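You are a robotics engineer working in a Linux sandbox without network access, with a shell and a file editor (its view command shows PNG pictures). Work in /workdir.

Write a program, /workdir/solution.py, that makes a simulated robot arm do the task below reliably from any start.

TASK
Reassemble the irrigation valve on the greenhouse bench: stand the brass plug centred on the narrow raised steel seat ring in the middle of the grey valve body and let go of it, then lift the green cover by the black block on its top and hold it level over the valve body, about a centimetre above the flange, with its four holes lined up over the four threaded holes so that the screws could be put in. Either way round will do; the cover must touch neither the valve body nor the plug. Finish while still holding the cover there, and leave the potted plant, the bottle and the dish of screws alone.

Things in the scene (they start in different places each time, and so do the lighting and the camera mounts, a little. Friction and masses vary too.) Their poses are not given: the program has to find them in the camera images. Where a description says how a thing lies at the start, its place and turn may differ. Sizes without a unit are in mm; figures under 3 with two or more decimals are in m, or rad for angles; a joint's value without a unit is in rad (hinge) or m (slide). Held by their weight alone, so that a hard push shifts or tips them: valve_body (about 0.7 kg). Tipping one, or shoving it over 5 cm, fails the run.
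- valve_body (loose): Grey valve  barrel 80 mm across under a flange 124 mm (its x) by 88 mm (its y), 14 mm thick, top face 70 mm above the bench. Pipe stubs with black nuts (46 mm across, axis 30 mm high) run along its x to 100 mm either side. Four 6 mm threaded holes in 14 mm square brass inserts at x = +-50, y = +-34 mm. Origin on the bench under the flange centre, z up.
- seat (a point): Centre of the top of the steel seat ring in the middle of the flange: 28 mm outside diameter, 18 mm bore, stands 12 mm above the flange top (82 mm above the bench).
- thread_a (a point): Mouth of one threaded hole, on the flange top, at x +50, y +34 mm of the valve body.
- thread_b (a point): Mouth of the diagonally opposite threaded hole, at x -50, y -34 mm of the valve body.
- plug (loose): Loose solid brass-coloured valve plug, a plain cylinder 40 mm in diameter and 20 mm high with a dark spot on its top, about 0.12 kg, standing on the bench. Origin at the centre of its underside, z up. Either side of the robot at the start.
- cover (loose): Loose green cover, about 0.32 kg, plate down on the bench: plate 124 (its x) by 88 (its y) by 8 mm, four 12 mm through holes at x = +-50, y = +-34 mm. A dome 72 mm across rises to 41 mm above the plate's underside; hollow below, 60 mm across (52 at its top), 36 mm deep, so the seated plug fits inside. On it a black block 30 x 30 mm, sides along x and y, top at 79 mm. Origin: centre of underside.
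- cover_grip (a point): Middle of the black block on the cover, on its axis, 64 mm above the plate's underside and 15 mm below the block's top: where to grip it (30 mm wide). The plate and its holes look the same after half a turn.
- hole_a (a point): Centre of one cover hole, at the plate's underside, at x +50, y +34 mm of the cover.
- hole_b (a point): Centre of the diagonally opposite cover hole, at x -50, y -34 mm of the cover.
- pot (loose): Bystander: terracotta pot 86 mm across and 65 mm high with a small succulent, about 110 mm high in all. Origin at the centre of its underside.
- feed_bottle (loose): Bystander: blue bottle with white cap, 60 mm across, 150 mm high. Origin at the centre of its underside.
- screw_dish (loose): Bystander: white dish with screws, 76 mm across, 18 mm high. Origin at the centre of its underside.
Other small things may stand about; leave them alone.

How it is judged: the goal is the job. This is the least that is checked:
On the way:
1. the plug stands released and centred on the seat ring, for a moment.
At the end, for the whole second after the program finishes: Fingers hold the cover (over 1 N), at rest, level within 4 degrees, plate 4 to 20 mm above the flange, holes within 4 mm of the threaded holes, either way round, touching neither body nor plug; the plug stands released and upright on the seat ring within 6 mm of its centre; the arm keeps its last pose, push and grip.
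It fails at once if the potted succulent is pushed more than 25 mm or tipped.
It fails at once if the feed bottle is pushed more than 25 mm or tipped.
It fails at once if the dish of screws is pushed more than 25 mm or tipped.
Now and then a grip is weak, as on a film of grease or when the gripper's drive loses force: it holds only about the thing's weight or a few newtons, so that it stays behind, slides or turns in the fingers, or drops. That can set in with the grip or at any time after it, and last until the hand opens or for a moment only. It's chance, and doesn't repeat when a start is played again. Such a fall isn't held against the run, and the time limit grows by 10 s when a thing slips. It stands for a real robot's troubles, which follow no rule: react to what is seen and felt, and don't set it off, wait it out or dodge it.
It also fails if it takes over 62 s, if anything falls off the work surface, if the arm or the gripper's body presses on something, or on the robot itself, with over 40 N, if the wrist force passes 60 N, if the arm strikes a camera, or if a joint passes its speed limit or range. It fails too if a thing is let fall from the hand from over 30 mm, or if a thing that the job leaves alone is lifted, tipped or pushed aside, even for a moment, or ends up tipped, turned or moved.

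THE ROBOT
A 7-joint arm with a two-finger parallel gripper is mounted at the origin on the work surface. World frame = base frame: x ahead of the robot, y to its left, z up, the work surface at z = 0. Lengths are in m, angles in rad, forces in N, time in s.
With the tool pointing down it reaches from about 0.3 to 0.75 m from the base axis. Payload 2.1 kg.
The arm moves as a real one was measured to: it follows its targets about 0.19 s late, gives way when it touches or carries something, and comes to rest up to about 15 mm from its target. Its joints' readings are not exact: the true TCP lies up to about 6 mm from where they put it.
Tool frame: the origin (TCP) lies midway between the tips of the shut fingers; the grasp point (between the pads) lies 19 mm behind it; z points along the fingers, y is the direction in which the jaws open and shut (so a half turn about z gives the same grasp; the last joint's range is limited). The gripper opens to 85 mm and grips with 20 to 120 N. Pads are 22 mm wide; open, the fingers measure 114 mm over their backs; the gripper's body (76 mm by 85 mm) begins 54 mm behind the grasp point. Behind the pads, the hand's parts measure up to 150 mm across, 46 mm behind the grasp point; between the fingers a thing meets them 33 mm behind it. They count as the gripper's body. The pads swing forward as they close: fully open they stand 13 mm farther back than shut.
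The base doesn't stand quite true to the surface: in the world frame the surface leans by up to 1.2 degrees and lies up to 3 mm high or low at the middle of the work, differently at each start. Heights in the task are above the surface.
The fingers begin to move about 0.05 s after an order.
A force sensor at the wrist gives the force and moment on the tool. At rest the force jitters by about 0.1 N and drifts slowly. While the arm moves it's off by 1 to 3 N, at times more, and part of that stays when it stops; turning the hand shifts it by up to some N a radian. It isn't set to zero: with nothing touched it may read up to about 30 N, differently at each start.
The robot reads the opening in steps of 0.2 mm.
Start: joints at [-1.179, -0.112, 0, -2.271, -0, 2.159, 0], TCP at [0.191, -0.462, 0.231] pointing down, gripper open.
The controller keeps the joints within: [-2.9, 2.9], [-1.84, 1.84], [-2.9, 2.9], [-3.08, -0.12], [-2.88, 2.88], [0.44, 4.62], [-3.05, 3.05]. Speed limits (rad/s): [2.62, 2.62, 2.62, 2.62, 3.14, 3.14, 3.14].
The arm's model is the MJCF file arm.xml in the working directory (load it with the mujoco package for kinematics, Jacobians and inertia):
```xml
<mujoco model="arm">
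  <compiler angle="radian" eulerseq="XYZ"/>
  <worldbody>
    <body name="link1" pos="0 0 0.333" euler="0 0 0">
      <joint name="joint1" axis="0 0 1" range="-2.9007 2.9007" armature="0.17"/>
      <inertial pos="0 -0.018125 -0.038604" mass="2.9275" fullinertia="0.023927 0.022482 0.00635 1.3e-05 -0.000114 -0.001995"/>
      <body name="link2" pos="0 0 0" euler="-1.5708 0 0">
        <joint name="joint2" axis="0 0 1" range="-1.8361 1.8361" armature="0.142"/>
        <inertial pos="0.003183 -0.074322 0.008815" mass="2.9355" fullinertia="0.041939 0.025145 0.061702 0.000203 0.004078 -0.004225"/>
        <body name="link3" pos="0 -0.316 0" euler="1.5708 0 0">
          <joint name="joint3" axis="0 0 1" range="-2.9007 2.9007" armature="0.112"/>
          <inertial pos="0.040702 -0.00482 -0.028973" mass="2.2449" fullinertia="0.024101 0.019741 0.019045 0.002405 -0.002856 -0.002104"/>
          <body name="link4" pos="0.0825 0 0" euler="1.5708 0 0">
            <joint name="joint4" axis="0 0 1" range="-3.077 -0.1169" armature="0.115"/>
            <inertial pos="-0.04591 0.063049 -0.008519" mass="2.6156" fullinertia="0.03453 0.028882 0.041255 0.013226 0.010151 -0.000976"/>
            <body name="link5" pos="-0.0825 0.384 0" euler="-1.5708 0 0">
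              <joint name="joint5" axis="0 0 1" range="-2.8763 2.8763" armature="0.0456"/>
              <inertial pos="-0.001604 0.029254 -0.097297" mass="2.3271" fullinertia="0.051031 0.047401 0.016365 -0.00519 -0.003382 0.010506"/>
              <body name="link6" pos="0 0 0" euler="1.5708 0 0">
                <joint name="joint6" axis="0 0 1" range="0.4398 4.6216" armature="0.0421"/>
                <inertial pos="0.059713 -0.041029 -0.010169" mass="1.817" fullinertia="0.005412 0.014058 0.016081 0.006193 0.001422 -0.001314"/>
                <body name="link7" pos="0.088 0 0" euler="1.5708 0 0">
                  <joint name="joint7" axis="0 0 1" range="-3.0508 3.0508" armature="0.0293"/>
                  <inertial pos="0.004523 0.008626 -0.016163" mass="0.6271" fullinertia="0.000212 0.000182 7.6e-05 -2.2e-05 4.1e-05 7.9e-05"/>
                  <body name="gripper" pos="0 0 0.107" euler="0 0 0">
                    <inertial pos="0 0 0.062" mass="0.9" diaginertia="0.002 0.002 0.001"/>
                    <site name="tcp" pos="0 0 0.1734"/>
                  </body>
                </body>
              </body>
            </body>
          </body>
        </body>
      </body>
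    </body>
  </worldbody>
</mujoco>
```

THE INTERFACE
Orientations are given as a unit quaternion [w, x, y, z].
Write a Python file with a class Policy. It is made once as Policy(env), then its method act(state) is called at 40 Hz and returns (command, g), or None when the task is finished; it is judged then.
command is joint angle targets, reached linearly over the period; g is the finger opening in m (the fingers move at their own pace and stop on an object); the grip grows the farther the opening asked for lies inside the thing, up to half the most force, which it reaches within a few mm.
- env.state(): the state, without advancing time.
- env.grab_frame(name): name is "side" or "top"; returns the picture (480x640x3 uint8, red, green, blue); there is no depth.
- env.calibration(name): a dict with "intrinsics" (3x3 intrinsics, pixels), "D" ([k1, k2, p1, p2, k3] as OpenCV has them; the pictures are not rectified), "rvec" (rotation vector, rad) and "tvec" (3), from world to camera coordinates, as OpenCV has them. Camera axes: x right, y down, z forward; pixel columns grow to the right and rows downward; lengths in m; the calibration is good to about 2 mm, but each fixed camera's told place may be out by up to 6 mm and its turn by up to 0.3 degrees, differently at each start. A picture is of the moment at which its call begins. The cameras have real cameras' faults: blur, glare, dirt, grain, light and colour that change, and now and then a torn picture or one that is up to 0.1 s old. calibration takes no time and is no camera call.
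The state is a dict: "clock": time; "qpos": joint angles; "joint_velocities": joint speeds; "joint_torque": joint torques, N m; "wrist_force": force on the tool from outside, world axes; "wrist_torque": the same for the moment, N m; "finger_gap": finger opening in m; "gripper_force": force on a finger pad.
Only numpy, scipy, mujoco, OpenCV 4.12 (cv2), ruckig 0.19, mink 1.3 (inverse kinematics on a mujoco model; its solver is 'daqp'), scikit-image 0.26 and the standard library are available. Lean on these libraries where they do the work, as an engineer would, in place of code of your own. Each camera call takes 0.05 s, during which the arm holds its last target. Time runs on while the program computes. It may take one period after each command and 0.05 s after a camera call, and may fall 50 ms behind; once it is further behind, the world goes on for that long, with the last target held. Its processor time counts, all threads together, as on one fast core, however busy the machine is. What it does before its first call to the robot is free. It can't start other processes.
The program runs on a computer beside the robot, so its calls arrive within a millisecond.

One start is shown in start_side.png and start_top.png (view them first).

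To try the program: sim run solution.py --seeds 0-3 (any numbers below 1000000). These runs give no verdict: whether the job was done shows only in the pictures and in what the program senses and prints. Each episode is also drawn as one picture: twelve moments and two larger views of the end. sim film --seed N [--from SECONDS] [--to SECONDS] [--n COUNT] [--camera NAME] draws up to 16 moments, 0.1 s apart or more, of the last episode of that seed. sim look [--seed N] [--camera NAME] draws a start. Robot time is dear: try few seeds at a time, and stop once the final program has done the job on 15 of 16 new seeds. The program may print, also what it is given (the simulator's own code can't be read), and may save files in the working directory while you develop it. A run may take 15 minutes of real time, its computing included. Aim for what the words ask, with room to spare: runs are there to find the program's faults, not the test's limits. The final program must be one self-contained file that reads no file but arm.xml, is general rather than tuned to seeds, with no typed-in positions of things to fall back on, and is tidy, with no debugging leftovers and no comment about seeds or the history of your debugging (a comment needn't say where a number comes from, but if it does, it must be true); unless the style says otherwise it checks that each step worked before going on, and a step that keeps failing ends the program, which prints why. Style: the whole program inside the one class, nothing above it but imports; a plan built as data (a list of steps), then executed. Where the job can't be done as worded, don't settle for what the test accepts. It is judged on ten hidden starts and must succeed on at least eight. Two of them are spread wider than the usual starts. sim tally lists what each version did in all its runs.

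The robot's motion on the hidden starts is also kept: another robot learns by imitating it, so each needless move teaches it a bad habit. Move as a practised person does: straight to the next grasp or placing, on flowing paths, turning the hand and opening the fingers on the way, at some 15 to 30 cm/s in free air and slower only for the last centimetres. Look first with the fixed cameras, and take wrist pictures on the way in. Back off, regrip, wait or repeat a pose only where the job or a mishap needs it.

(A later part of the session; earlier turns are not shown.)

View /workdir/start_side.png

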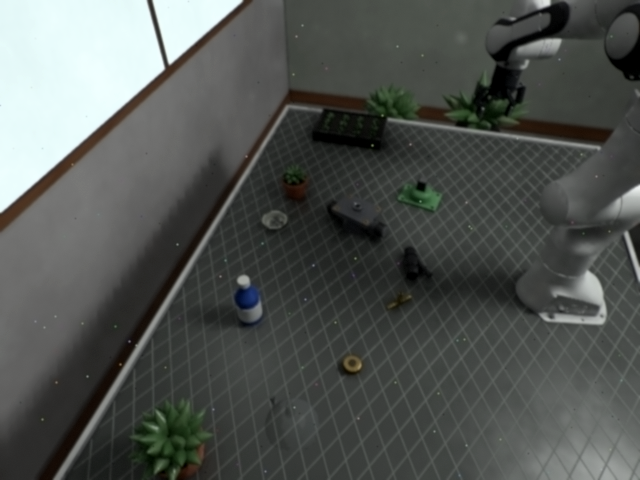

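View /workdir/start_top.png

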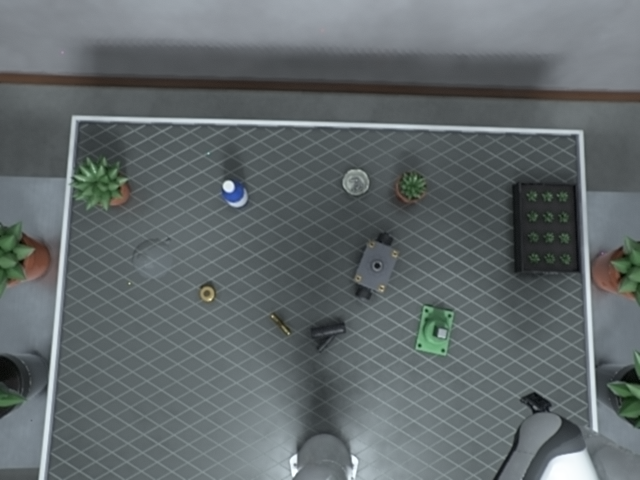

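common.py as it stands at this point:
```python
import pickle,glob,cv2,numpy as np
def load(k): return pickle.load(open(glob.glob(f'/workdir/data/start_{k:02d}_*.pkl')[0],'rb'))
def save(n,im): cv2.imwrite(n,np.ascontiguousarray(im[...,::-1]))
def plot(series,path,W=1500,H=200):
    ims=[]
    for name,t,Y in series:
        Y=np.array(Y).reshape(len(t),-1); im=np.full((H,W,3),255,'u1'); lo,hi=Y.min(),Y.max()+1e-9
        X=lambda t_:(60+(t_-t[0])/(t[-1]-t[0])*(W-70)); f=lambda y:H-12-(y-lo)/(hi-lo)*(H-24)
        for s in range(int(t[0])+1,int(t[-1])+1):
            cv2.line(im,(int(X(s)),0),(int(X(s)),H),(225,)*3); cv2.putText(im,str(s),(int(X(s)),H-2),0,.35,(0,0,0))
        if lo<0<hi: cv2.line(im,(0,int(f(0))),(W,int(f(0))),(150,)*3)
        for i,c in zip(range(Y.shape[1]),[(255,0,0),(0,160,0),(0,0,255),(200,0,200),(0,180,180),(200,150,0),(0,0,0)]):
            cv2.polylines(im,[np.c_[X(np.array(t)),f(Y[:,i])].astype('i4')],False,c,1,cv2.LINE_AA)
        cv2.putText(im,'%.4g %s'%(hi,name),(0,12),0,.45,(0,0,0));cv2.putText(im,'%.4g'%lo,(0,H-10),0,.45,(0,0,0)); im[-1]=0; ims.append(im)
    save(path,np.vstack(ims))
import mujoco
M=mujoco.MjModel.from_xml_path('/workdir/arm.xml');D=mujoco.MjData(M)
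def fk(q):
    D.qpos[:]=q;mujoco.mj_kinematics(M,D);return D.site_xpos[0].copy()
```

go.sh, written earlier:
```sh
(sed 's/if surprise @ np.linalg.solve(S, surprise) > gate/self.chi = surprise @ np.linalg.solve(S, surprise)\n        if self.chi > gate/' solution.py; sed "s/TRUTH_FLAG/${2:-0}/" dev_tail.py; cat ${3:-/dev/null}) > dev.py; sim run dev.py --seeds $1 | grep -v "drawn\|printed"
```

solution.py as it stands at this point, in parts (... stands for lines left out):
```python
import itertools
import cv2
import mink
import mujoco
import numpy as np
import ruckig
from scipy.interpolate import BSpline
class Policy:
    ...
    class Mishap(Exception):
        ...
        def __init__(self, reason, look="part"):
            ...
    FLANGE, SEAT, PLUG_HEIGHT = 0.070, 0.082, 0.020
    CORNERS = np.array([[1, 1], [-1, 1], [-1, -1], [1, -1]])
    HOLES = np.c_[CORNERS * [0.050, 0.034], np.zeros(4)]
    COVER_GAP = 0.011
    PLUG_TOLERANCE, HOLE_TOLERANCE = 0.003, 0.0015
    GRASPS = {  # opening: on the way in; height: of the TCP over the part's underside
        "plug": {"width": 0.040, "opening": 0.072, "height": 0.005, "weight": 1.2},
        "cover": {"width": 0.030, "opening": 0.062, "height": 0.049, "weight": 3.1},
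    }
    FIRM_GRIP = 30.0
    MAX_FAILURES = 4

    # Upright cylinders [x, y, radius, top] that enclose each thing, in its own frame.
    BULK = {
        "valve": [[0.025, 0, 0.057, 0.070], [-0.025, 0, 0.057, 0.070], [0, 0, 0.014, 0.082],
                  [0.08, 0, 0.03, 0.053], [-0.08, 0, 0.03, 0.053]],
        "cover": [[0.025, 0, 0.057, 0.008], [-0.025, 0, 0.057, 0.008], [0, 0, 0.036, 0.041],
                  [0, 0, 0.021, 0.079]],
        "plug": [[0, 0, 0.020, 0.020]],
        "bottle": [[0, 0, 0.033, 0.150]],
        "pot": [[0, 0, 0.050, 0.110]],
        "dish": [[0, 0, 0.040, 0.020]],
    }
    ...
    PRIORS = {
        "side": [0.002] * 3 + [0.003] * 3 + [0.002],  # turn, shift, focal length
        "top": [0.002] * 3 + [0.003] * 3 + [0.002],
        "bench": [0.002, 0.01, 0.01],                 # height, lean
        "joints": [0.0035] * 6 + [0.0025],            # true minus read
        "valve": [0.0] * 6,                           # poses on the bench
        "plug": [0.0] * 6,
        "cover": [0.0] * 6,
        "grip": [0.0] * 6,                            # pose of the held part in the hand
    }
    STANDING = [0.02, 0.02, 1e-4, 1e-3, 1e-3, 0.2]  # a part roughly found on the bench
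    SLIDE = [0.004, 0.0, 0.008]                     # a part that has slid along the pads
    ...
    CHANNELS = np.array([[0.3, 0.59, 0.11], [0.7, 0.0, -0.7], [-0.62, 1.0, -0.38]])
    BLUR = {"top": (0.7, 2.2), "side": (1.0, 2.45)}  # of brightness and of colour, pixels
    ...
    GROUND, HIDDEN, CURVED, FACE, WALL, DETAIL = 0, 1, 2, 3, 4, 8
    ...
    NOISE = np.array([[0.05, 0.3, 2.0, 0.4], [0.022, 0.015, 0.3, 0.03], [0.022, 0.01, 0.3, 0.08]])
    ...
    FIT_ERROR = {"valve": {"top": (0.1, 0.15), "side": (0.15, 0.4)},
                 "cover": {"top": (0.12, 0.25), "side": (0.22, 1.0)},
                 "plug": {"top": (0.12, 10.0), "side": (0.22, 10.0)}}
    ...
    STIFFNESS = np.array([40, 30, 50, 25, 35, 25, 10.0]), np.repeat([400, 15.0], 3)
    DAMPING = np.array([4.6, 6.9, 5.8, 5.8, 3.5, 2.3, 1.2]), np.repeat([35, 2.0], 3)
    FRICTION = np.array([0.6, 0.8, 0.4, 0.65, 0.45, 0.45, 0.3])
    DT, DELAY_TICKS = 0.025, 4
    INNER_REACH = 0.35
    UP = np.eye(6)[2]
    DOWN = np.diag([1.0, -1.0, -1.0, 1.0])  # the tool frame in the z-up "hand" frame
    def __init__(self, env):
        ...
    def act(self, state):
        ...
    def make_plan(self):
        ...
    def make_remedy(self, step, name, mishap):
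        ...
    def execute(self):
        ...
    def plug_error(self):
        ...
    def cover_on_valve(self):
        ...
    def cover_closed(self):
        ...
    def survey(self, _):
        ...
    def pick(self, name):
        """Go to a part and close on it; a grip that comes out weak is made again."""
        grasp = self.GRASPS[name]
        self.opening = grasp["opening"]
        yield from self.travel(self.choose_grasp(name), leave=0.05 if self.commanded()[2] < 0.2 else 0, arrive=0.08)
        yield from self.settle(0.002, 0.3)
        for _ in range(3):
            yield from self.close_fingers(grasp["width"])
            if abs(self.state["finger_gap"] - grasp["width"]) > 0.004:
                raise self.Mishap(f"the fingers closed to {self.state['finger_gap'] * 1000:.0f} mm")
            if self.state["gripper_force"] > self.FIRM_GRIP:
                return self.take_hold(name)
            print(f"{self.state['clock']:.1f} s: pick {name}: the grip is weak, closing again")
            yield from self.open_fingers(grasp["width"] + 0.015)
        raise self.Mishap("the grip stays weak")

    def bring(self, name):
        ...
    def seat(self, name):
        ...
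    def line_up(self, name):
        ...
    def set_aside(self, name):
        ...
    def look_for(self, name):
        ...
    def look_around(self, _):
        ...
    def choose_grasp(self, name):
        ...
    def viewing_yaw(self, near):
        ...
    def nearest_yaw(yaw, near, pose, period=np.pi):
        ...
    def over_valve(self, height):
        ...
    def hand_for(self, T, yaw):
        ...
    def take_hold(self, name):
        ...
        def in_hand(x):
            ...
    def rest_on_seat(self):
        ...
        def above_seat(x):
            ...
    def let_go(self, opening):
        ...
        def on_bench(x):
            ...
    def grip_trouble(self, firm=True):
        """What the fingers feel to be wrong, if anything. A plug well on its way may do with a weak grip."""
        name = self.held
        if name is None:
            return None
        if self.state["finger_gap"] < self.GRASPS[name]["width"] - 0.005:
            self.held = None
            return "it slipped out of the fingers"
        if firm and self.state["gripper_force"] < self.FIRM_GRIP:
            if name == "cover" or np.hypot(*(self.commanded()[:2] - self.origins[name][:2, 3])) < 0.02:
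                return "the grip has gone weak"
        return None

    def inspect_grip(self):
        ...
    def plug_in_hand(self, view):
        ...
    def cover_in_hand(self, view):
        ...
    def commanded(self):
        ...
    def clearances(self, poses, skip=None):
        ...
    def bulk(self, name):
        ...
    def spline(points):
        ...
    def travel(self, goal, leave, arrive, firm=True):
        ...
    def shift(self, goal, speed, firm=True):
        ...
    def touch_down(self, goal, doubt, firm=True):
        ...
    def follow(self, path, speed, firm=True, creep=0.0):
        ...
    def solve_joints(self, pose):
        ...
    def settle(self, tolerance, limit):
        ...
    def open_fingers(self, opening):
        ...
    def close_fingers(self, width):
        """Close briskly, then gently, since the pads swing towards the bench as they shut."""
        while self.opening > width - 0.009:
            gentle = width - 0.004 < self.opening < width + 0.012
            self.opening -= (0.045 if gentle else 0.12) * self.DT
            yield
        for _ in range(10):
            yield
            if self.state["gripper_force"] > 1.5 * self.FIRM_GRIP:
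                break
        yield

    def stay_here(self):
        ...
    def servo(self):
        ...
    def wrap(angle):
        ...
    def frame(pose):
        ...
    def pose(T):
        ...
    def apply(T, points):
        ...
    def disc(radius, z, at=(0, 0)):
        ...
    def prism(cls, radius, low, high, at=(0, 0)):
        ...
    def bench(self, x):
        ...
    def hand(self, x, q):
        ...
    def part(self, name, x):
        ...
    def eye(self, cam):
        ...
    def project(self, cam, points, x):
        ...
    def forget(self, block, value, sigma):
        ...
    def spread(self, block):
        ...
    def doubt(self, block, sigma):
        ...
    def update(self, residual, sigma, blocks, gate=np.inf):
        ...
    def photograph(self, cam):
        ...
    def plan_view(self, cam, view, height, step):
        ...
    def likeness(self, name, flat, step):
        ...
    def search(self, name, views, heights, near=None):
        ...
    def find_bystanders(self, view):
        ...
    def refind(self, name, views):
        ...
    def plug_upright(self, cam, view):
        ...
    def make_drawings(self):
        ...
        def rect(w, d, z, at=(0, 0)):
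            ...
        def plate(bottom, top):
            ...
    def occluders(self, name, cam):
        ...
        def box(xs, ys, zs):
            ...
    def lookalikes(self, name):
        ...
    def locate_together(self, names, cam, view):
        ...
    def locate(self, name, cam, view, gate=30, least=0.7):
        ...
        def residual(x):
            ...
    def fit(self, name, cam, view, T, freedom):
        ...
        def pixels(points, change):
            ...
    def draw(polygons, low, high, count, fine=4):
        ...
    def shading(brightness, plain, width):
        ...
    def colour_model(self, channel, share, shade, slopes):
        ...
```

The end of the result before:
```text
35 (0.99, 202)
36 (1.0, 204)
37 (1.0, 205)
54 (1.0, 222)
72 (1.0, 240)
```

```bash
cd /workdir && sim run solution.py --seeds 202; sim run solution.py --seeds 240; sim tally | tail -1
```

```text
seed 202: ran (19.09 s, 0.17 s of it while the program computed)
  peaks (forces smoothed over 0.04 s; joint_speed as a share of its limit): {'wrist_N': 5.11, 'joint_speed': 0.33}
  printed:
    11.7 s: bring cover: the grip has gone weak
    Done. Estimated: plug 0.8 mm off centre, cover 11.4 mm up, holes within 0.7 mm.
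seed 202 drawn, picture: /workdir/pics/film_128_202.png
1 run
seed 240: ran (22.06 s, 0.21 s of it while the program computed)
  peaks (forces smoothed over 0.04 s; joint_speed as a share of its limit): {'wrist_N': 8.2, 'joint_speed': 0.42}
  printed:
    4.0 s: bring plug: the grip has gone weak
    7.1 s: bring plug: the grip has gone weak
    Done. Estimated: plug 1.0 mm off centre, cover 10.9 mm up, holes within 1.0 mm.
seed 240 drawn, picture: /workdir/pics/film_129_240.png
1 run
version 24, solution.py as it stands: 6 runs, on seeds 202-205,222,240; peak wrist force 10 N, highest fall 0 mm, largest shift of a thing to be left alone 0 mm
```

```bash
cd /workdir && cat rp.py | head -50; OMP_NUM_THREADS=1 python rp.py 2>&1 | tail -22; sh go.sh 103 1
```

```text
from off import *
LOGS=[pickle.load(open(f,'rb')) for f in sorted(glob.glob('logs/*.pkl'))]
LOGS=[d for d in LOGS if 'cover' in d['truth']]
for d in LOGS: d.pop('looks'); d.pop('log')
class R(P):
    def photograph(s,c):
        c0,v,st=s.d['photos'][s.ip]; assert c0==c; s.ip+=1; s.state=st; return v.astype('f4')
def replay(name,mod=lambda p:0,show=False):
  E=[];C=[]
  for d in LOGS:
    p=R(Env(dict(cal=d['cal'],state=d['photos'][0][2])));p.rec=[];p.d=d;p.ip=0;mod(p); list(p.survey(0)); e=[np.nan]*5
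    rel=lambda n:p.pose(np.linalg.inv(p.part('valve',p.x))@p.part(n,p.x))
    try:
      for n,a,k,st,ip in d['ev'][:d['truth']['nev']]:
        p.state=st;p.ip=ip
        if n=='locate':
            p.ip-=1
            if p.held: p.inspect_grip()
            else:
                p.locate(*a,p.photograph(a[1]))
                if a[0]=='plug' and d['truth']['plug'][1]>.97: e[3:5]=(rel('plug')-d['truth']['plug'][0])[:2]*1e3
        else:
            if n=='rest_on_seat': e[0]=(rel('plug')[2]-.082)*1e3
            if n=='let_go': next(p.let_go(.0),0)
            else: getattr(p,n)(*a,**k)
            if n=='rest_on_seat' and d['truth']['plug'][1]>.97: e[1:3]=(rel('plug')-d['truth']['plug'][0])[:2]*1e3
    except p.Mishap as m: print('mishap',m); continue
    r=rel('cover')-[0,0,.07,0,0,0]-d['truth']['cover']; e+=[*r[:3]*1e3,((r[5]+np.pi/2)%np.pi-np.pi/2)*57]; E.append(e); C.append([c for _,c in p.rec[:6]+p.rec[6:8]+p.rec[-3:]])
  E=np.array(E)
  if show: print(E); print(np.array(C))
  print('%-14s'%name,'mean',np.nanmean(E,0),'rms',np.sqrt(np.nanmean(E**2,0)),'chi %.1f'%np.mean(np.sum(C,1)))
def pri(b,v):
    def f(p): i=p.at[b]; p.P[i,i]=np.square(v)
    return f
def both(*fs): return lambda p:[f(p) for f in fs]
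if __name__=='__main__':
  replay('base',show=True)
  replay('joints5',pri('joints',[.005]*7)); replay('joints2',pri('joints',[.002]*7))
  replay('wrist',pri('joints',[.002,.002,.002,.003,.006,.006,.006]))
  c=[.003]*3+[.004]*3+[.004]; replay('camwide',both(pri('side',c),pri('top',c)))
  c=[.0015]*3+[.003]*3+[.0001]; replay('camtight',both(pri('side',c),pri('top',c)))
  def spot(p): p.drawings['plug'][0][2][1][:,2]+=.0008
  replay('spot',spot)
 [-0.89 -1.01 -1.31 -0.54 -1.45 -0.37 -1.3  -0.63  0.01]
 [-0.93  0.36  1.2   0.4   0.14 -0.31  0.24  0.15 -0.08]
 [-0.65 -0.2  -2.87  0.06 -2.11 -0.86  0.67  2.19 -0.16]
 [-0.35 -0.51 -0.88 -0.12 -0.14 -0.14  0.28 -0.56 -0.36]
 [ 1.74 -0.95  0.16 -1.   -0.    1.01 -1.44 -0.73 -0.17]]
[[0 0 0 0 0 0 0 0 0 0 0]
 [0 0 0 0 0 0 0 0 0 0 0]
 [0 0 0 0 0 0 0 0 0 0 0]
 [0 0 0 0 0 0 0 0 0 0 0]
 [0 0 0 0 0 0 0 0 0 0 0]
 [0 0 0 0 0 0 0 0 0 0 0]
 [0 0 0 0 0 0 0 0 0 0 0]
 [0 0 0 0 0 0 0 0 0 0 0]
 [0 0 0 0 0 0 0 0 0 0 0]
 [0 0 0 0 0 0 0 0 0 0 0]]
base           mean [-0.35 -0.22 -0.6  -0.   -0.51 -0.12 -0.09  0.13 -0.09] rms [1.36 0.62 1.34 0.54 0.93 0.69 0.85 1.   0.23] chi 0.0
joints5        mean [-0.41 -0.29 -0.55 -0.04 -0.47 -0.15  0.04  0.21 -0.05] rms [1.39 0.64 1.25 0.54 0.88 0.74 0.9  1.02 0.27] chi 0.0
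joints2        mean [-0.25 -0.15 -0.6   0.06 -0.54 -0.06 -0.27  0.03 -0.14] rms [1.37 0.69 1.44 0.58 1.01 0.59 0.96 1.03 0.22] chi 0.0
wrist          mean [-0.29 -0.22 -0.58 -0.   -0.51 -0.1  -0.2   0.06 -0.2 ] rms [1.38 0.63 1.31 0.54 0.91 0.64 0.84 0.98 0.3 ] chi 0.0
camwide        mean [-0.26 -0.22 -0.58  0.   -0.5  -0.12 -0.17  0.08 -0.11] rms [1.51 0.62 1.28 0.53 0.9  0.62 0.84 1.   0.22] chi 0.0
camtight       mean [-0.39 -0.23 -0.57 -0.01 -0.48 -0.11 -0.03  0.17 -0.07] rms [1.25 0.63 1.33 0.55 0.93 0.7  0.87 0.99 0.24] chi 0.0
spot           mean [-0.61 -0.33 -0.28 -0.11 -0.19 -0.1  -0.11  0.2  -0.08] rms [1.46 0.71 1.24 0.58 0.76 0.68 0.88 1.04 0.23] chi 0.0
seed 103: ran (7.79 s, 0.24 s of it while the program computed)
  peaks (forces smoothed over 0.04 s; joint_speed as a share of its limit): {'wrist_N': 3.0, 'joint_speed': 0.23}
    3.5 s: pick plug: the fingers closed to 34 mm
      3.54 plug side ok=1 m=0.99 chi=0.0 moved [-0.28 -0.21  0.  ] rel [-162.4  -190.47    0.      0.      0.    -20.03] grip [0. 0. 0.] F 12
    4.5 s: pick plug: the fingers closed to 34 mm
      4.54 plug side ok=1 m=0.98 chi=0.0 moved [-0.15  0.06 -0.  ] rel [-162.52 -190.37    0.      0.      0.    -20.31] grip [0. 0. 0.] F 12
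    5.4 s: pick plug: the fingers closed to 33 mm
      5.49 plug side ok=1 m=0.99 chi=0.0 moved [ 0.18 -1.14  0.  ] rel [-162.75 -191.52    0.      0.      0.    -20.54] grip [0. 0. 0.] F 13
    6.5 s: pick plug: the fingers closed to 33 mm
    Giving up: 'pick plug' keeps failing.
    /workdir/logs/1799217048_30342.pkl
1 run
```

```bash
cd /workdir && cat > t37.py <<'E'
from common import *; import solution,sys
np.set_printoptions(precision=2,suppress=True,linewidth=200)
ims=[]
for f in sys.argv[1:]:
  d=pickle.load(open(f,'rb'))
  class Env:
    def calibration(s,n): return d['cal'][n]
    def state(s): return d['looks'][0]['st']
  p=solution.Policy(Env()); L=d['looks'][6]; p.x=L['x']; p.places=L['places']
  print('bench',p.x[p.at['bench']]*1e3,np.sqrt(L['P'].diagonal()[p.at['bench']])*1e3,'plug',p.part('plug',p.x)[:3,3]*1e3)
  for l in d['log']:
    st=l[0]
    if 2.6<st['clock']<3.7 and round(st['clock']/.025)%3==0: print('%.2f'%st['clock'],p.hand(p.x,st['qpos'])[:3,3]*1e3,'cmd %.1f gap %.1f F %.1f'%(l[3]*1e3,st['finger_gap']*1e3,st['gripper_force']),st['wrist_force'])
  for c,v,st in d['photos'][2:4]:
    p.state=st; v=v.astype('f4'); cx,cy=p.project(c,p.hand(p.x,st['qpos'])[None,:3,3],p.x)[0].astype(int); S=8
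    im=np.clip(v[cy-45:cy+15,cx-25:cx+25]@np.array([[210,210,210],[150,0,-150],[-60,100,-60]],'f4'),0,255).astype('u1'); im=cv2.resize(im,None,fx=S,fy=S,interpolation=cv2.INTER_CUBIC)
    for pc in p.occluders('plug',c)[:6]:
        q=((p.project(c,pc,p.x)-[cx-25,cy-45]+.5)*S).astype('i4'); cv2.polylines(im,[cv2.convexHull(q)],True,(255,0,0),1)
    ims.append(im)
save('m.png',np.hstack(ims))
E
OMP_NUM_THREADS=1 python t37.py logs/1799217048_30342.pkl logs/1799216354_21930.pkl
```

View /workdir/m.png

```text
bench [-0.08  1.94 -0.25] [1.79 5.21 8.21] plug [ 464.66 -310.9    -0.69]
2.62 [ 463.54 -310.78   11.42] cmd 72.0 gap 71.9 F 0.0 [ 3.37  0.65 21.02]
2.69 [ 464.19 -310.98    7.36] cmd 72.0 gap 71.9 F 0.0 [ 4.51 -0.38 21.28]
2.77 [ 464.75 -311.06    6.07] cmd 72.0 gap 71.9 F 0.0 [ 4.08 -0.38 21.65]
2.84 [ 464.99 -311.01    5.98] cmd 69.0 gap 71.9 F 0.0 [ 4.42 -0.51 22.26]
2.92 [ 464.96 -310.99    5.74] cmd 60.0 gap 69.9 F 0.0 [ 4.27 -0.72 21.96]
2.99 [ 464.79 -310.84    4.86] cmd 51.0 gap 61.1 F 0.0 [ 4.55 -0.27 22.04]
3.07 [ 464.57 -310.67    3.75] cmd 47.6 gap 52.2 F 0.0 [ 4.37  0.01 21.58]
3.14 [ 464.42 -310.51    2.88] cmd 44.2 gap 47.9 F 0.0 [ 4.34 -0.01 21.66]
3.22 [ 464.35 -310.45    2.59] cmd 40.9 gap 44.5 F 0.0 [ 4.18  0.04 21.94]
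3.29 [ 464.6  -310.6     2.77] cmd 37.5 gap 41.2 F 0.0 [ 4.47 -0.08 22.4 ]
3.37 [ 464.93 -310.81    3.  ] cmd 32.2 gap 37.7 F 0.6 [ 4.64 -0.19 21.85]
3.44 [ 465.49 -311.16    3.5 ] cmd 29.2 gap 34.0 F 54.2 [ 4.16 -0.06 23.07]
3.67 [ 465.76 -311.32    3.83] cmd 72.0 gap 54.4 F 0.0 [ 4.61 -0.38 22.  ]
bench [ 1.46 -0.23 -2.72] [1.79 8.26 8.53] plug [ 468.54 -316.13    1.45]
2.63 [ 467.03 -316.25   11.65] cmd 72.0 gap 71.9 F 0.0 [ 3.7   0.32 20.94]
2.71 [ 467.69 -316.42    8.75] cmd 72.0 gap 71.9 F 0.0 [ 4.18 -0.62 21.03]
2.78 [ 468.13 -316.45    8.08] cmd 72.0 gap 71.9 F 0.0 [ 4.31 -0.32 22.02]
2.86 [ 468.24 -316.42    8.06] cmd 63.0 gap 71.9 F 0.0 [ 4.48 -0.4  22.09]
2.93 [ 468.16 -316.36    7.58] cmd 54.0 gap 64.0 F 0.0 [ 4.41 -0.39 22.  ]
3.01 [ 467.94 -316.22    6.55] cmd 48.7 gap 55.1 F 0.0 [ 4.55 -0.   21.89]
3.08 [ 467.72 -316.07    5.47] cmd 45.4 gap 49.0 F 0.0 [ 4.06 -0.01 21.38]
3.16 [ 467.59 -315.97    4.78] cmd 42.0 gap 45.6 F 0.0 [ 4.08 -0.25 21.74]
3.23 [ 467.62 -315.97    4.72] cmd 38.6 gap 42.3 F 0.0 [ 4.19 -0.13 22.12]
3.31 [ 467.93 -316.17    4.95] cmd 35.2 gap 38.8 F 1.1 [ 4.39 -0.02 21.96]
3.38 [ 468.54 -316.53    5.4 ] cmd 29.2 gap 36.4 F 53.4 [ 4.52 -0.3  21.4 ]
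3.46 [ 468.72 -316.62    5.51] cmd 29.2 gap 36.2 F 59.9 [ 4.16 -0.21 21.15]
3.53 [ 468.71 -316.62    5.52] cmd 29.2 gap 36.2 F 59.9 [ 4.12 -0.31 21.18]
3.61 [ 468.84 -316.7     5.77] cmd 29.2 gap 36.2 F 60.0 [ 4.05 -0.23 21.06]
3.68 [ 469.39 -317.05    7.56] cmd 29.2 gap 36.2 F 60.0 [ 4.01  0.02 20.06]
```

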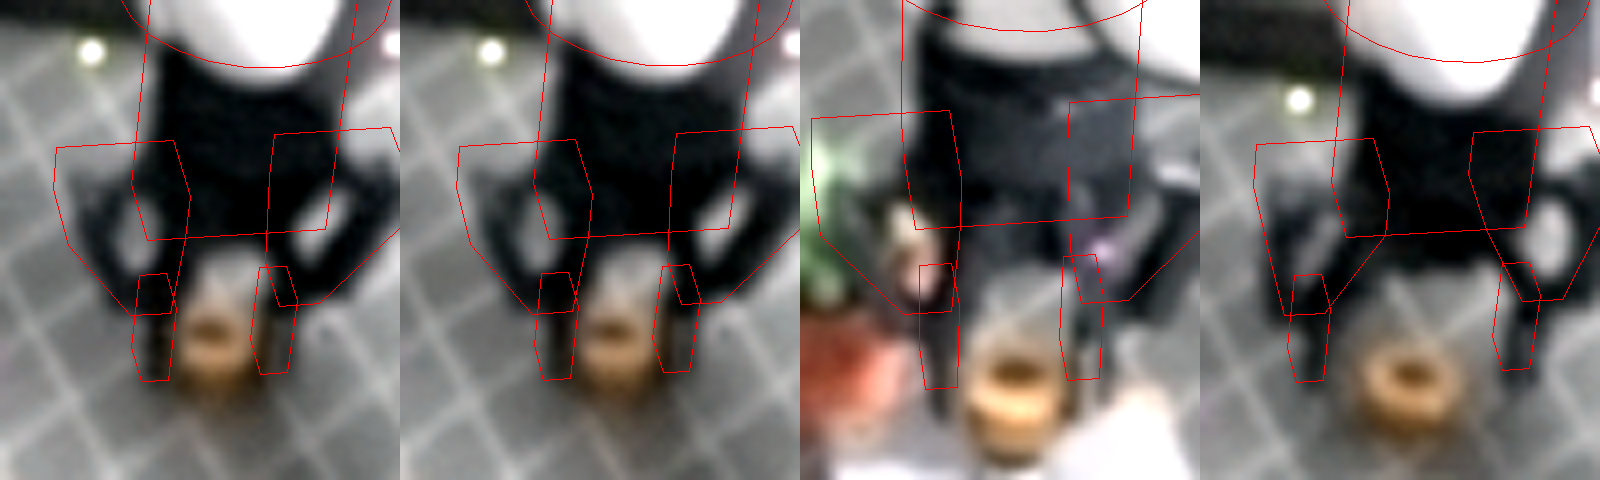

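```bash
cd /workdir && cat > t38.py <<'E'
from common import *
np.set_printoptions(precision=1,suppress=True,linewidth=200)
for f in sorted(glob.glob('logs/*.pkl')+glob.glob('ilogs/*.pkl')):
    try: d=pickle.load(open(f,'rb'))
    except Exception: continue
    S=[l[0] for l in d['log']]; F=np.array([s['gripper_force'] for s in S]); G=np.array([s['finger_gap'] for s in S])*1e3; C=np.array([l[3] for l in d['log']])*1e3
    on=F>1.5; idx=np.flatnonzero(np.diff(np.r_[0,on,0])).reshape(-1,2)
    g=[L['x'][-6:][[0,2]]*1e3 for L in d.get('looks',[]) if L['n']=='plug' and L['st']['clock']>6]
    print(f[-20:],g[:1],' | '.join('cmd %.0f first %.1f held %.1f F%.0f'%(C[a:b].min(),G[a],np.median(G[a:b]),np.median(F[a:b])) for a,b in idx if b-a>1))
E
python t38.py
```

```text
/1799215693_5116.pkl [array([-0.4, -3.9])] cmd 29 first 38.1 held 36.8 F60 | cmd 72 first 37.5 held 37.2 F53 | cmd 29 first 38.1 held 36.8 F60 | cmd 19 first 29.5 held 29.1 F59
/1799215731_7627.pkl [array([ 0.6, -4. ])] cmd 29 first 39.0 held 37.0 F60 | cmd 19 first 30.0 held 29.3 F8 | cmd 19 first 30.0 held 29.3 F60
1799215793_10176.pkl [array([ 0.4, -3.7])] cmd 29 first 38.8 held 37.0 F60 | cmd 29 first 38.8 held 37.0 F60 | cmd 19 first 30.2 held 29.3 F60
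1799215802_10203.pkl [array([ 0.1, -4.2])] cmd 29 first 38.1 held 36.4 F60 | cmd 19 first 30.0 held 29.1 F60 | cmd 19 first 29.3 held 29.3 F62 | cmd 19 first 30.0 held 29.1 F59 | cmd 19 first 30.0 held 29.1 F60 | cmd 19 first 30.0 held 29.1 F60
1799215814_10189.pkl [array([ 0.7, -4.3])] cmd 29 first 39.0 held 37.0 F60 | cmd 19 first 30.0 held 29.1 F59 | cmd 19 first 30.0 held 29.6 F21 | cmd 19 first 30.0 held 29.1 F60
1799215964_18243.pkl [array([-0.5, -4.5])] cmd 29 first 38.8 held 36.8 F60 | cmd 19 first 30.0 held 29.3 F8 | cmd 19 first 30.0 held 29.3 F60
1799215965_18230.pkl [array([ 0.3, -4.2])] cmd 29 first 38.8 held 37.0 F60 | cmd 29 first 39.0 held 36.8 F59 | cmd 29 first 40.1 held 37.3 F60 | cmd 19 first 30.0 held 29.3 F60
/1799216186_1760.pkl [array([-0.5, -2.5])] cmd 29 first 38.8 held 37.0 F60 | cmd 19 first 30.2 held 29.3 F60 | cmd 19 first 30.2 held 29.1 F59
/1799216210_4903.pkl [array([-1. , -8.5])] cmd 48 first 55.3 held 53.8 F8 | cmd 29 first 41.2 held 37.1 F60 | cmd 29 first 43.0 held 43.0 F2 | cmd 29 first 43.0 held 43.0 F4 | cmd 29 first 41.2 held 37.0 F60 | cmd 19 first 30.2 held 29.3 F60
1799214914_18461.pkl [array([-1.1, -5.5])] cmd 37 first 45.0 held 42.6 F4 | cmd 30 first 38.2 held 37.0 F60 | cmd 20 first 29.6 held 29.3 F59
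1799214972_20505.pkl [array([-0.9, -4.6])] cmd 29 first 38.1 held 36.6 F60 | cmd 19 first 30.0 held 29.3 F59
1799214974_20501.pkl [array([ 0.4, -4. ])] cmd 29 first 39.0 held 36.8 F60 | cmd 19 first 30.0 held 29.1 F60
1799214975_20502.pkl [array([ 0.5, -3.8])] cmd 29 first 38.8 held 37.1 F60 | cmd 19 first 30.0 held 29.3 F60
1799214975_20503.pkl [array([ 0.4, -5.6])] cmd 36 first 41.2 held 40.6 F4 | cmd 29 first 38.1 held 37.1 F60 | cmd 19 first 30.2 held 29.5 F53
1799215006_26055.pkl [array([-1. , -4.4])] cmd 39 first 45.8 held 44.0 F4 | cmd 29 first 40.1 held 37.1 F60 | cmd 19 first 30.0 held 29.3 F60
1799215008_26280.pkl [array([-1. , -4.7])] cmd 29 first 38.8 held 37.0 F60 | cmd 19 first 30.0 held 29.3 F59
1799215010_26277.pkl [array([ 0.5, -4.4])] cmd 29 first 38.8 held 37.0 F60 | cmd 19 first 30.0 held 29.1 F60
/1799215625_2662.pkl [array([ 0.4, -4.1])] cmd 29 first 38.8 held 37.0 F60 | cmd 19 first 30.2 held 29.3 F60
1799216146_31998.pkl [array([-0.9, -5.3])] cmd 29 first 38.1 held 36.8 F60 | cmd 19 first 30.2 held 29.3 F60
1799216354_21930.pkl [array([ -4.2, -18.5])] cmd 29 first 38.1 held 36.2 F60
1799217048_30342.pkl [] cmd 29 first 36.8 held 34.0 F54 | cmd 29 first 36.8 held 34.0 F55 | cmd 29 first 36.8 held 34.0 F48 | cmd 29 first 36.8 held 35.9 F18
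```

```bash
cd /workdir && python - <<'E'
s=open('solution.py').read()
def rep(a,b):
    global s
    assert s.count(a)==1,a
    s=s.replace(a,b)
rep('''    FIRM_GRIP = 30.0
''','''    SQUEEZE, GIVE = 0.011, 0.008  # how far inside a part the fingers are sent, and how far they may get
    FIRM_GRIP = 30.0
''')
rep('''if abs(self.state["finger_gap"] - grasp["width"]) > 0.004:''','''if not -self.GIVE < self.state["finger_gap"] - grasp["width"] < 0.004:''')
rep('''["width"] - 0.005:''','''["width"] - self.GIVE:''')
rep('''        while self.opening > width - 0.009:
''','''        while self.opening > width - self.SQUEEZE:
''')
rep('''            self.opening -= (0.045 if gentle else 0.12) * self.DT
''','''            self.opening = max(self.opening - (0.045 if gentle else 0.12) * self.DT, width - self.SQUEEZE)
''')
open('solution.py','w').write(s)
E
sh go.sh 103 1
```

```text
seed 103: ran (19.44 s, 0.22 s of it while the program computed)
  peaks (forces smoothed over 0.04 s; joint_speed as a share of its limit): {'wrist_N': 6.46, 'joint_speed': 0.35}
      5.57 plug side ok=1 m=0.98 chi=2.2 moved [-0.69 -1.97  1.01] rel [ -1.91  -1.4  100.23   0.1    0.2  -90.38] grip [ 0.2 -2.4  0. ] F 58
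      contact at 83.5
      6.52 plug side ok=1 m=1.00 chi=2.6 moved [ 0.66 -0.79  0.08] rel [  1.37  -2.24  82.31   0.04   0.04 -90.4 ] grip [ 0.69 -3.25  0.  ] F 0
      TRUTH plug [ 1.45 -2.69] m=1.00
      11.94 cover side ok=1 m=0.99 chi=14.4 moved [-8.72  2.21 -1.71] rel [ -7.95  13.78 122.25   0.04   0.31   0.5 ] grip [   8.02  -49.27 -179.04] F 59
      13.74 cover side ok=1 m=0.99 chi=0.5 moved [-0.21  0.08  0.03] rel [ 0.17 -0.25 80.52 -0.04  0.06  0.06] grip [   8.2   -49.1  -179.02] F 59
    Done. Estimated: plug 2.7 mm off centre, cover 10.5 mm up, holes within 0.4 mm.
      TRUTH cover xy [0.57 0.37] gap 11.1 yaw 0.57 m=0.98  worst hole 1.3
    /workdir/logs/1799217135_32094.pkl
1 run
```

```bash
cd /workdir && sed -i 's/return "the grip has gone weak"/return f"the grip has gone weak ({self.state['"'"'gripper_force'"'"']:.0f} N)"/' solution.py && grep -n "gone weak" solution.py && awk 'length>120{print FNR}' solution.py && md5sum solution.py && sim run solution.py --seeds 104-107 | grep -v drawn
```

```text
411:                return f"the grip has gone weak ({self.state['gripper_force']:.0f} N)"
e09363c74d5d0f451fae7fcfa2b4681d  solution.py
seed 104: ran (14.54 s, 0.19 s of it while the program computed)
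  peaks (forces smoothed over 0.04 s; joint_speed as a share of its limit): {'wrist_N': 5.46, 'joint_speed': 0.24}
  printed:
    Done. Estimated: plug 1.3 mm off centre, cover 11.0 mm up, holes within 0.6 mm.
seed 105: ran (16.09 s, 0.32 s of it while the program computed)
  peaks (forces smoothed over 0.04 s; joint_speed as a share of its limit): {'wrist_N': 5.5, 'joint_speed': 0.27}
  printed:
    Done. Estimated: plug 1.5 mm off centre, cover 11.4 mm up, holes within 0.8 mm.
seed 106: ran (15.42 s, 0.24 s of it while the program computed)
  peaks (forces smoothed over 0.04 s; joint_speed as a share of its limit): {'wrist_N': 3.65, 'joint_speed': 0.32}
  printed:
    Done. Estimated: plug 1.7 mm off centre, cover 11.4 mm up, holes within 0.5 mm.
seed 107: ran (16.32 s, 0.25 s of it while the program computed)
  peaks (forces smoothed over 0.04 s; joint_speed as a share of its limit): {'wrist_N': 5.63, 'joint_speed': 0.28}
  printed:
    Done. Estimated: plug 1.1 mm off centre, cover 11.2 mm up, holes within 0.8 mm.
4 run
```

```bash
cd /workdir && sim run solution.py --seeds 108-111 | grep -v drawn
```

```text
seed 108: ran (16.15 s, 0.28 s of it while the program computed)
  peaks (forces smoothed over 0.04 s; joint_speed as a share of its limit): {'wrist_N': 5.18, 'joint_speed': 0.3}
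  printed:
    Done. Estimated: plug 1.1 mm off centre, cover 11.5 mm up, holes within 0.5 mm.
seed 109: ran (14.18 s, 0.18 s of it while the program computed)
  peaks (forces smoothed over 0.04 s; joint_speed as a share of its limit): {'wrist_N': 15.11, 'joint_speed': 0.34}
  printed:
    Done. Estimated: plug 2.6 mm off centre, cover 11.6 mm up, holes within 0.3 mm.
seed 110: ran (16.4 s, 0.33 s of it while the program computed)
  peaks (forces smoothed over 0.04 s; joint_speed as a share of its limit): {'wrist_N': 9.05, 'joint_speed': 0.28}
  printed:
    Done. Estimated: plug 0.9 mm off centre, cover 11.4 mm up, holes within 0.9 mm.
seed 111: ran (14.87 s, 0.24 s of it while the program computed)
  peaks (forces smoothed over 0.04 s; joint_speed as a share of its limit): {'wrist_N': 12.69, 'joint_speed': 0.28}
  printed:
    Done. Estimated: plug 0.8 mm off centre, cover 11.1 mm up, holes within 0.9 mm.
4 run
```

```bash
cd /workdir && sim run solution.py --seeds 112-115 | grep -v drawn
```

```text
seed 112: ran (14.84 s, 0.44 s of it while the program computed)
  peaks (forces smoothed over 0.04 s; joint_speed as a share of its limit): {'wrist_N': 5.2, 'joint_speed': 0.33}
  printed:
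    Done. Estimated: plug 1.8 mm off centre, cover 11.3 mm up, holes within 0.2 mm.
seed 113: ran (18.88 s, 0.23 s of it while the program computed)
  peaks (forces smoothed over 0.04 s; joint_speed as a share of its limit): {'wrist_N': 4.5, 'joint_speed': 0.43}
  printed:
    12.1 s: bring cover: the grip has gone weak (15 N)
    Done. Estimated: plug 2.1 mm off centre, cover 11.7 mm up, holes within 0.2 mm.
seed 114: ran (14.93 s, 0.21 s of it while the program computed)
  peaks (forces smoothed over 0.04 s; joint_speed as a share of its limit): {'wrist_N': 4.22, 'joint_speed': 0.28}
  printed:
    Done. Estimated: plug 0.9 mm off centre, cover 11.6 mm up, holes within 0.1 mm.
seed 115: ran (15.39 s, 0.22 s of it while the program computed)
  peaks (forces smoothed over 0.04 s; joint_speed as a share of its limit): {'wrist_N': 5.54, 'joint_speed': 0.33}
  printed:
    Done. Estimated: plug 0.9 mm off centre, cover 11.1 mm up, holes within 0.8 mm.
4 run
```

```bash
cd /workdir && sim run solution.py --seeds 116-119 | grep -v drawn; sim tally | tail -2; python - <<'E'
import cv2,glob,numpy as np,os
ims=[]
for s in range(104,120):
    f=max(glob.glob(f'/workdir/pics/film_*_{s}.png'),key=os.path.getmtime); im=cv2.imread(f)[675:,600:]
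    a=im.astype(int); g=((a[...,1]-np.maximum(a[...,0],a[...,2]))>22).astype('f4'); g[:150]=0; g[330:]=0; g[:,:200]=0; g[:,420:]=0
    y,x=np.unravel_index(cv2.GaussianBlur(g,(0,0),10).argmax(),g.shape)
    c=cv2.resize(im[y-45:y+45,x-50:x+50],None,fx=4,fy=4,interpolation=cv2.INTER_CUBIC); cv2.putText(c,str(s),(4,18),0,.6,(0,255,255),2); ims.append(c)
cv2.imwrite('/workdir/m.png',np.vstack([np.hstack(ims[i:i+4]) for i in range(0,16,4)]))
E
```

View /workdir/m.png

```text
seed 116: ran (18.04 s, 0.19 s of it while the program computed)
  peaks (forces smoothed over 0.04 s; joint_speed as a share of its limit): {'wrist_N': 5.68, 'joint_speed': 0.34}
  printed:
    Done. Estimated: plug 0.2 mm off centre, cover 11.4 mm up, holes within 0.9 mm.
seed 117: ran (18.14 s, 0.29 s of it while the program computed)
  peaks (forces smoothed over 0.04 s; joint_speed as a share of its limit): {'wrist_N': 7.56, 'joint_speed': 0.37}
  printed:
    Done. Estimated: plug 1.5 mm off centre, cover 11.3 mm up, holes within 0.8 mm.
seed 118: ran (17.03 s, 0.18 s of it while the program computed)
  peaks (forces smoothed over 0.04 s; joint_speed as a share of its limit): {'wrist_N': 4.69, 'joint_speed': 0.27}
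  printed:
    Done. Estimated: plug 1.8 mm off centre, cover 11.6 mm up, holes within 0.5 mm.
seed 119: ran (14.5 s, 0.25 s of it while the program computed)
  peaks (forces smoothed over 0.04 s; joint_speed as a share of its limit): {'wrist_N': 5.94, 'joint_speed': 0.26}
  printed:
    Done. Estimated: plug 0.5 mm off centre, cover 10.9 mm up, holes within 0.8 mm.
4 run
version 26, dev.py: 1 runs, on seeds 103; peak wrist force 6 N, highest fall 0 mm, largest shift of a thing to be left alone 0 mm
version 27, solution.py as it stands: 16 runs, on seeds 104-119; peak wrist force 15 N, highest fall 0 mm, largest shift of a thing to be left alone 0 mm
```

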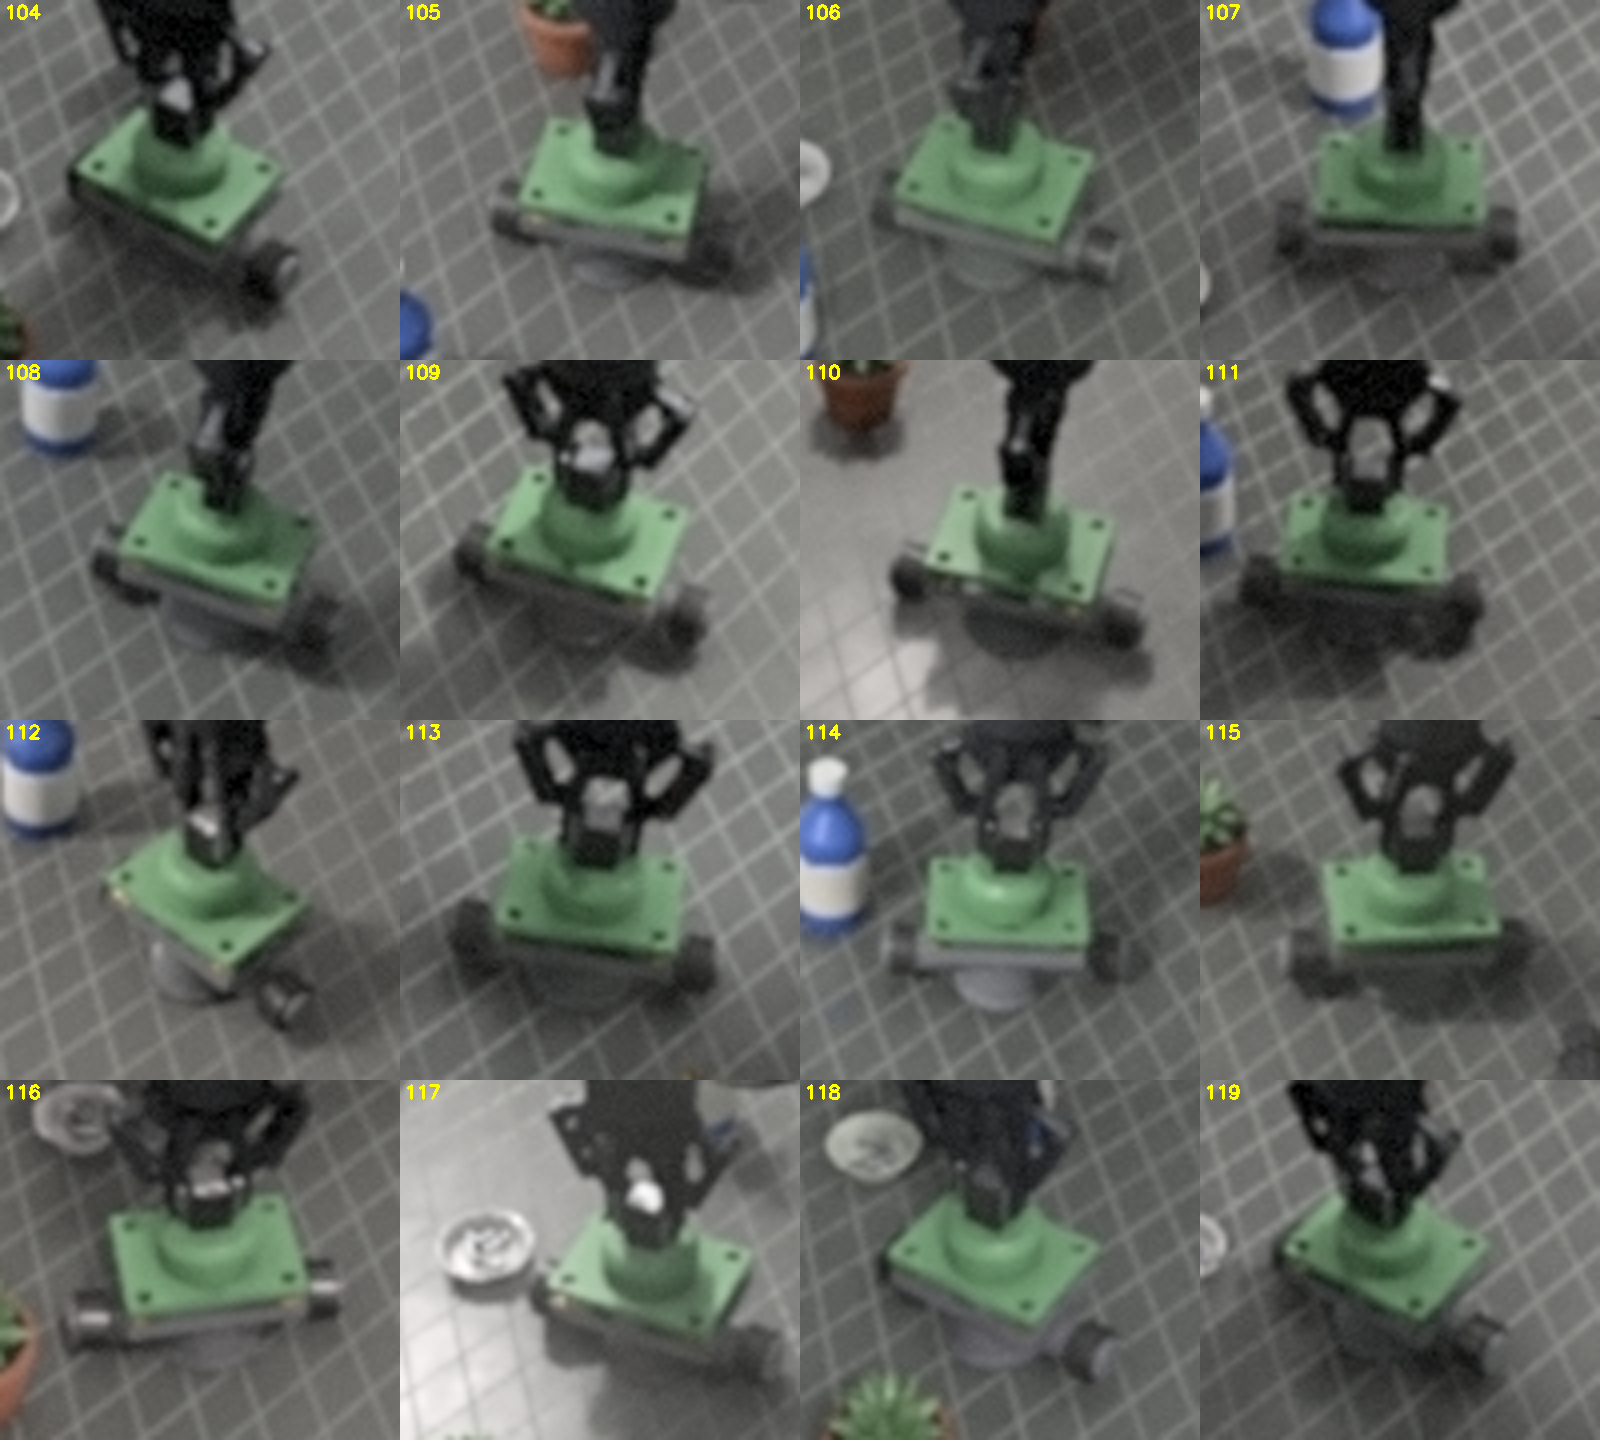

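```bash
cd /workdir && md5sum solution.py; grep -nEi "seed|debug|todo|pickle|open\(|imwrite" solution.py; grep -nE "^[a-zA-Z]" solution.py; grep -n "print(" solution.py; python - <<'E'
import re
s=open('solution.py').read()
print([n for n in set(re.findall(r'def (\w+)',s))|set(re.findall(r'self\.(\w+)',s))|set(re.findall(r'\b[A-Z_]{3,}\b',s)) if len(re.findall(r'\b'+n+r'\b',s))<2])
E
```

```text
e09363c74d5d0f451fae7fcfa2b4681d  solution.py
1:import itertools
3:import cv2
4:import mink
5:import mujoco
6:import numpy as np
7:import ruckig
8:from scipy.interpolate import BSpline
11:class Policy:
156:                print(f"{self.state['clock']:.1f} s: {label}: {mishap}")
158:                    print(f"Giving up: '{label}' keeps failing.")
210:            print(f"{self.state['clock']:.1f} s: pick {name}: the grip is weak, closing again")
253:                print(f"Done. Estimated: plug {self.plug_error() * 1000:.1f} mm off centre, "
['TCP', 'TM_CCOEFF_NORMED', 'BORDER_REPLICATE', 'act']
```

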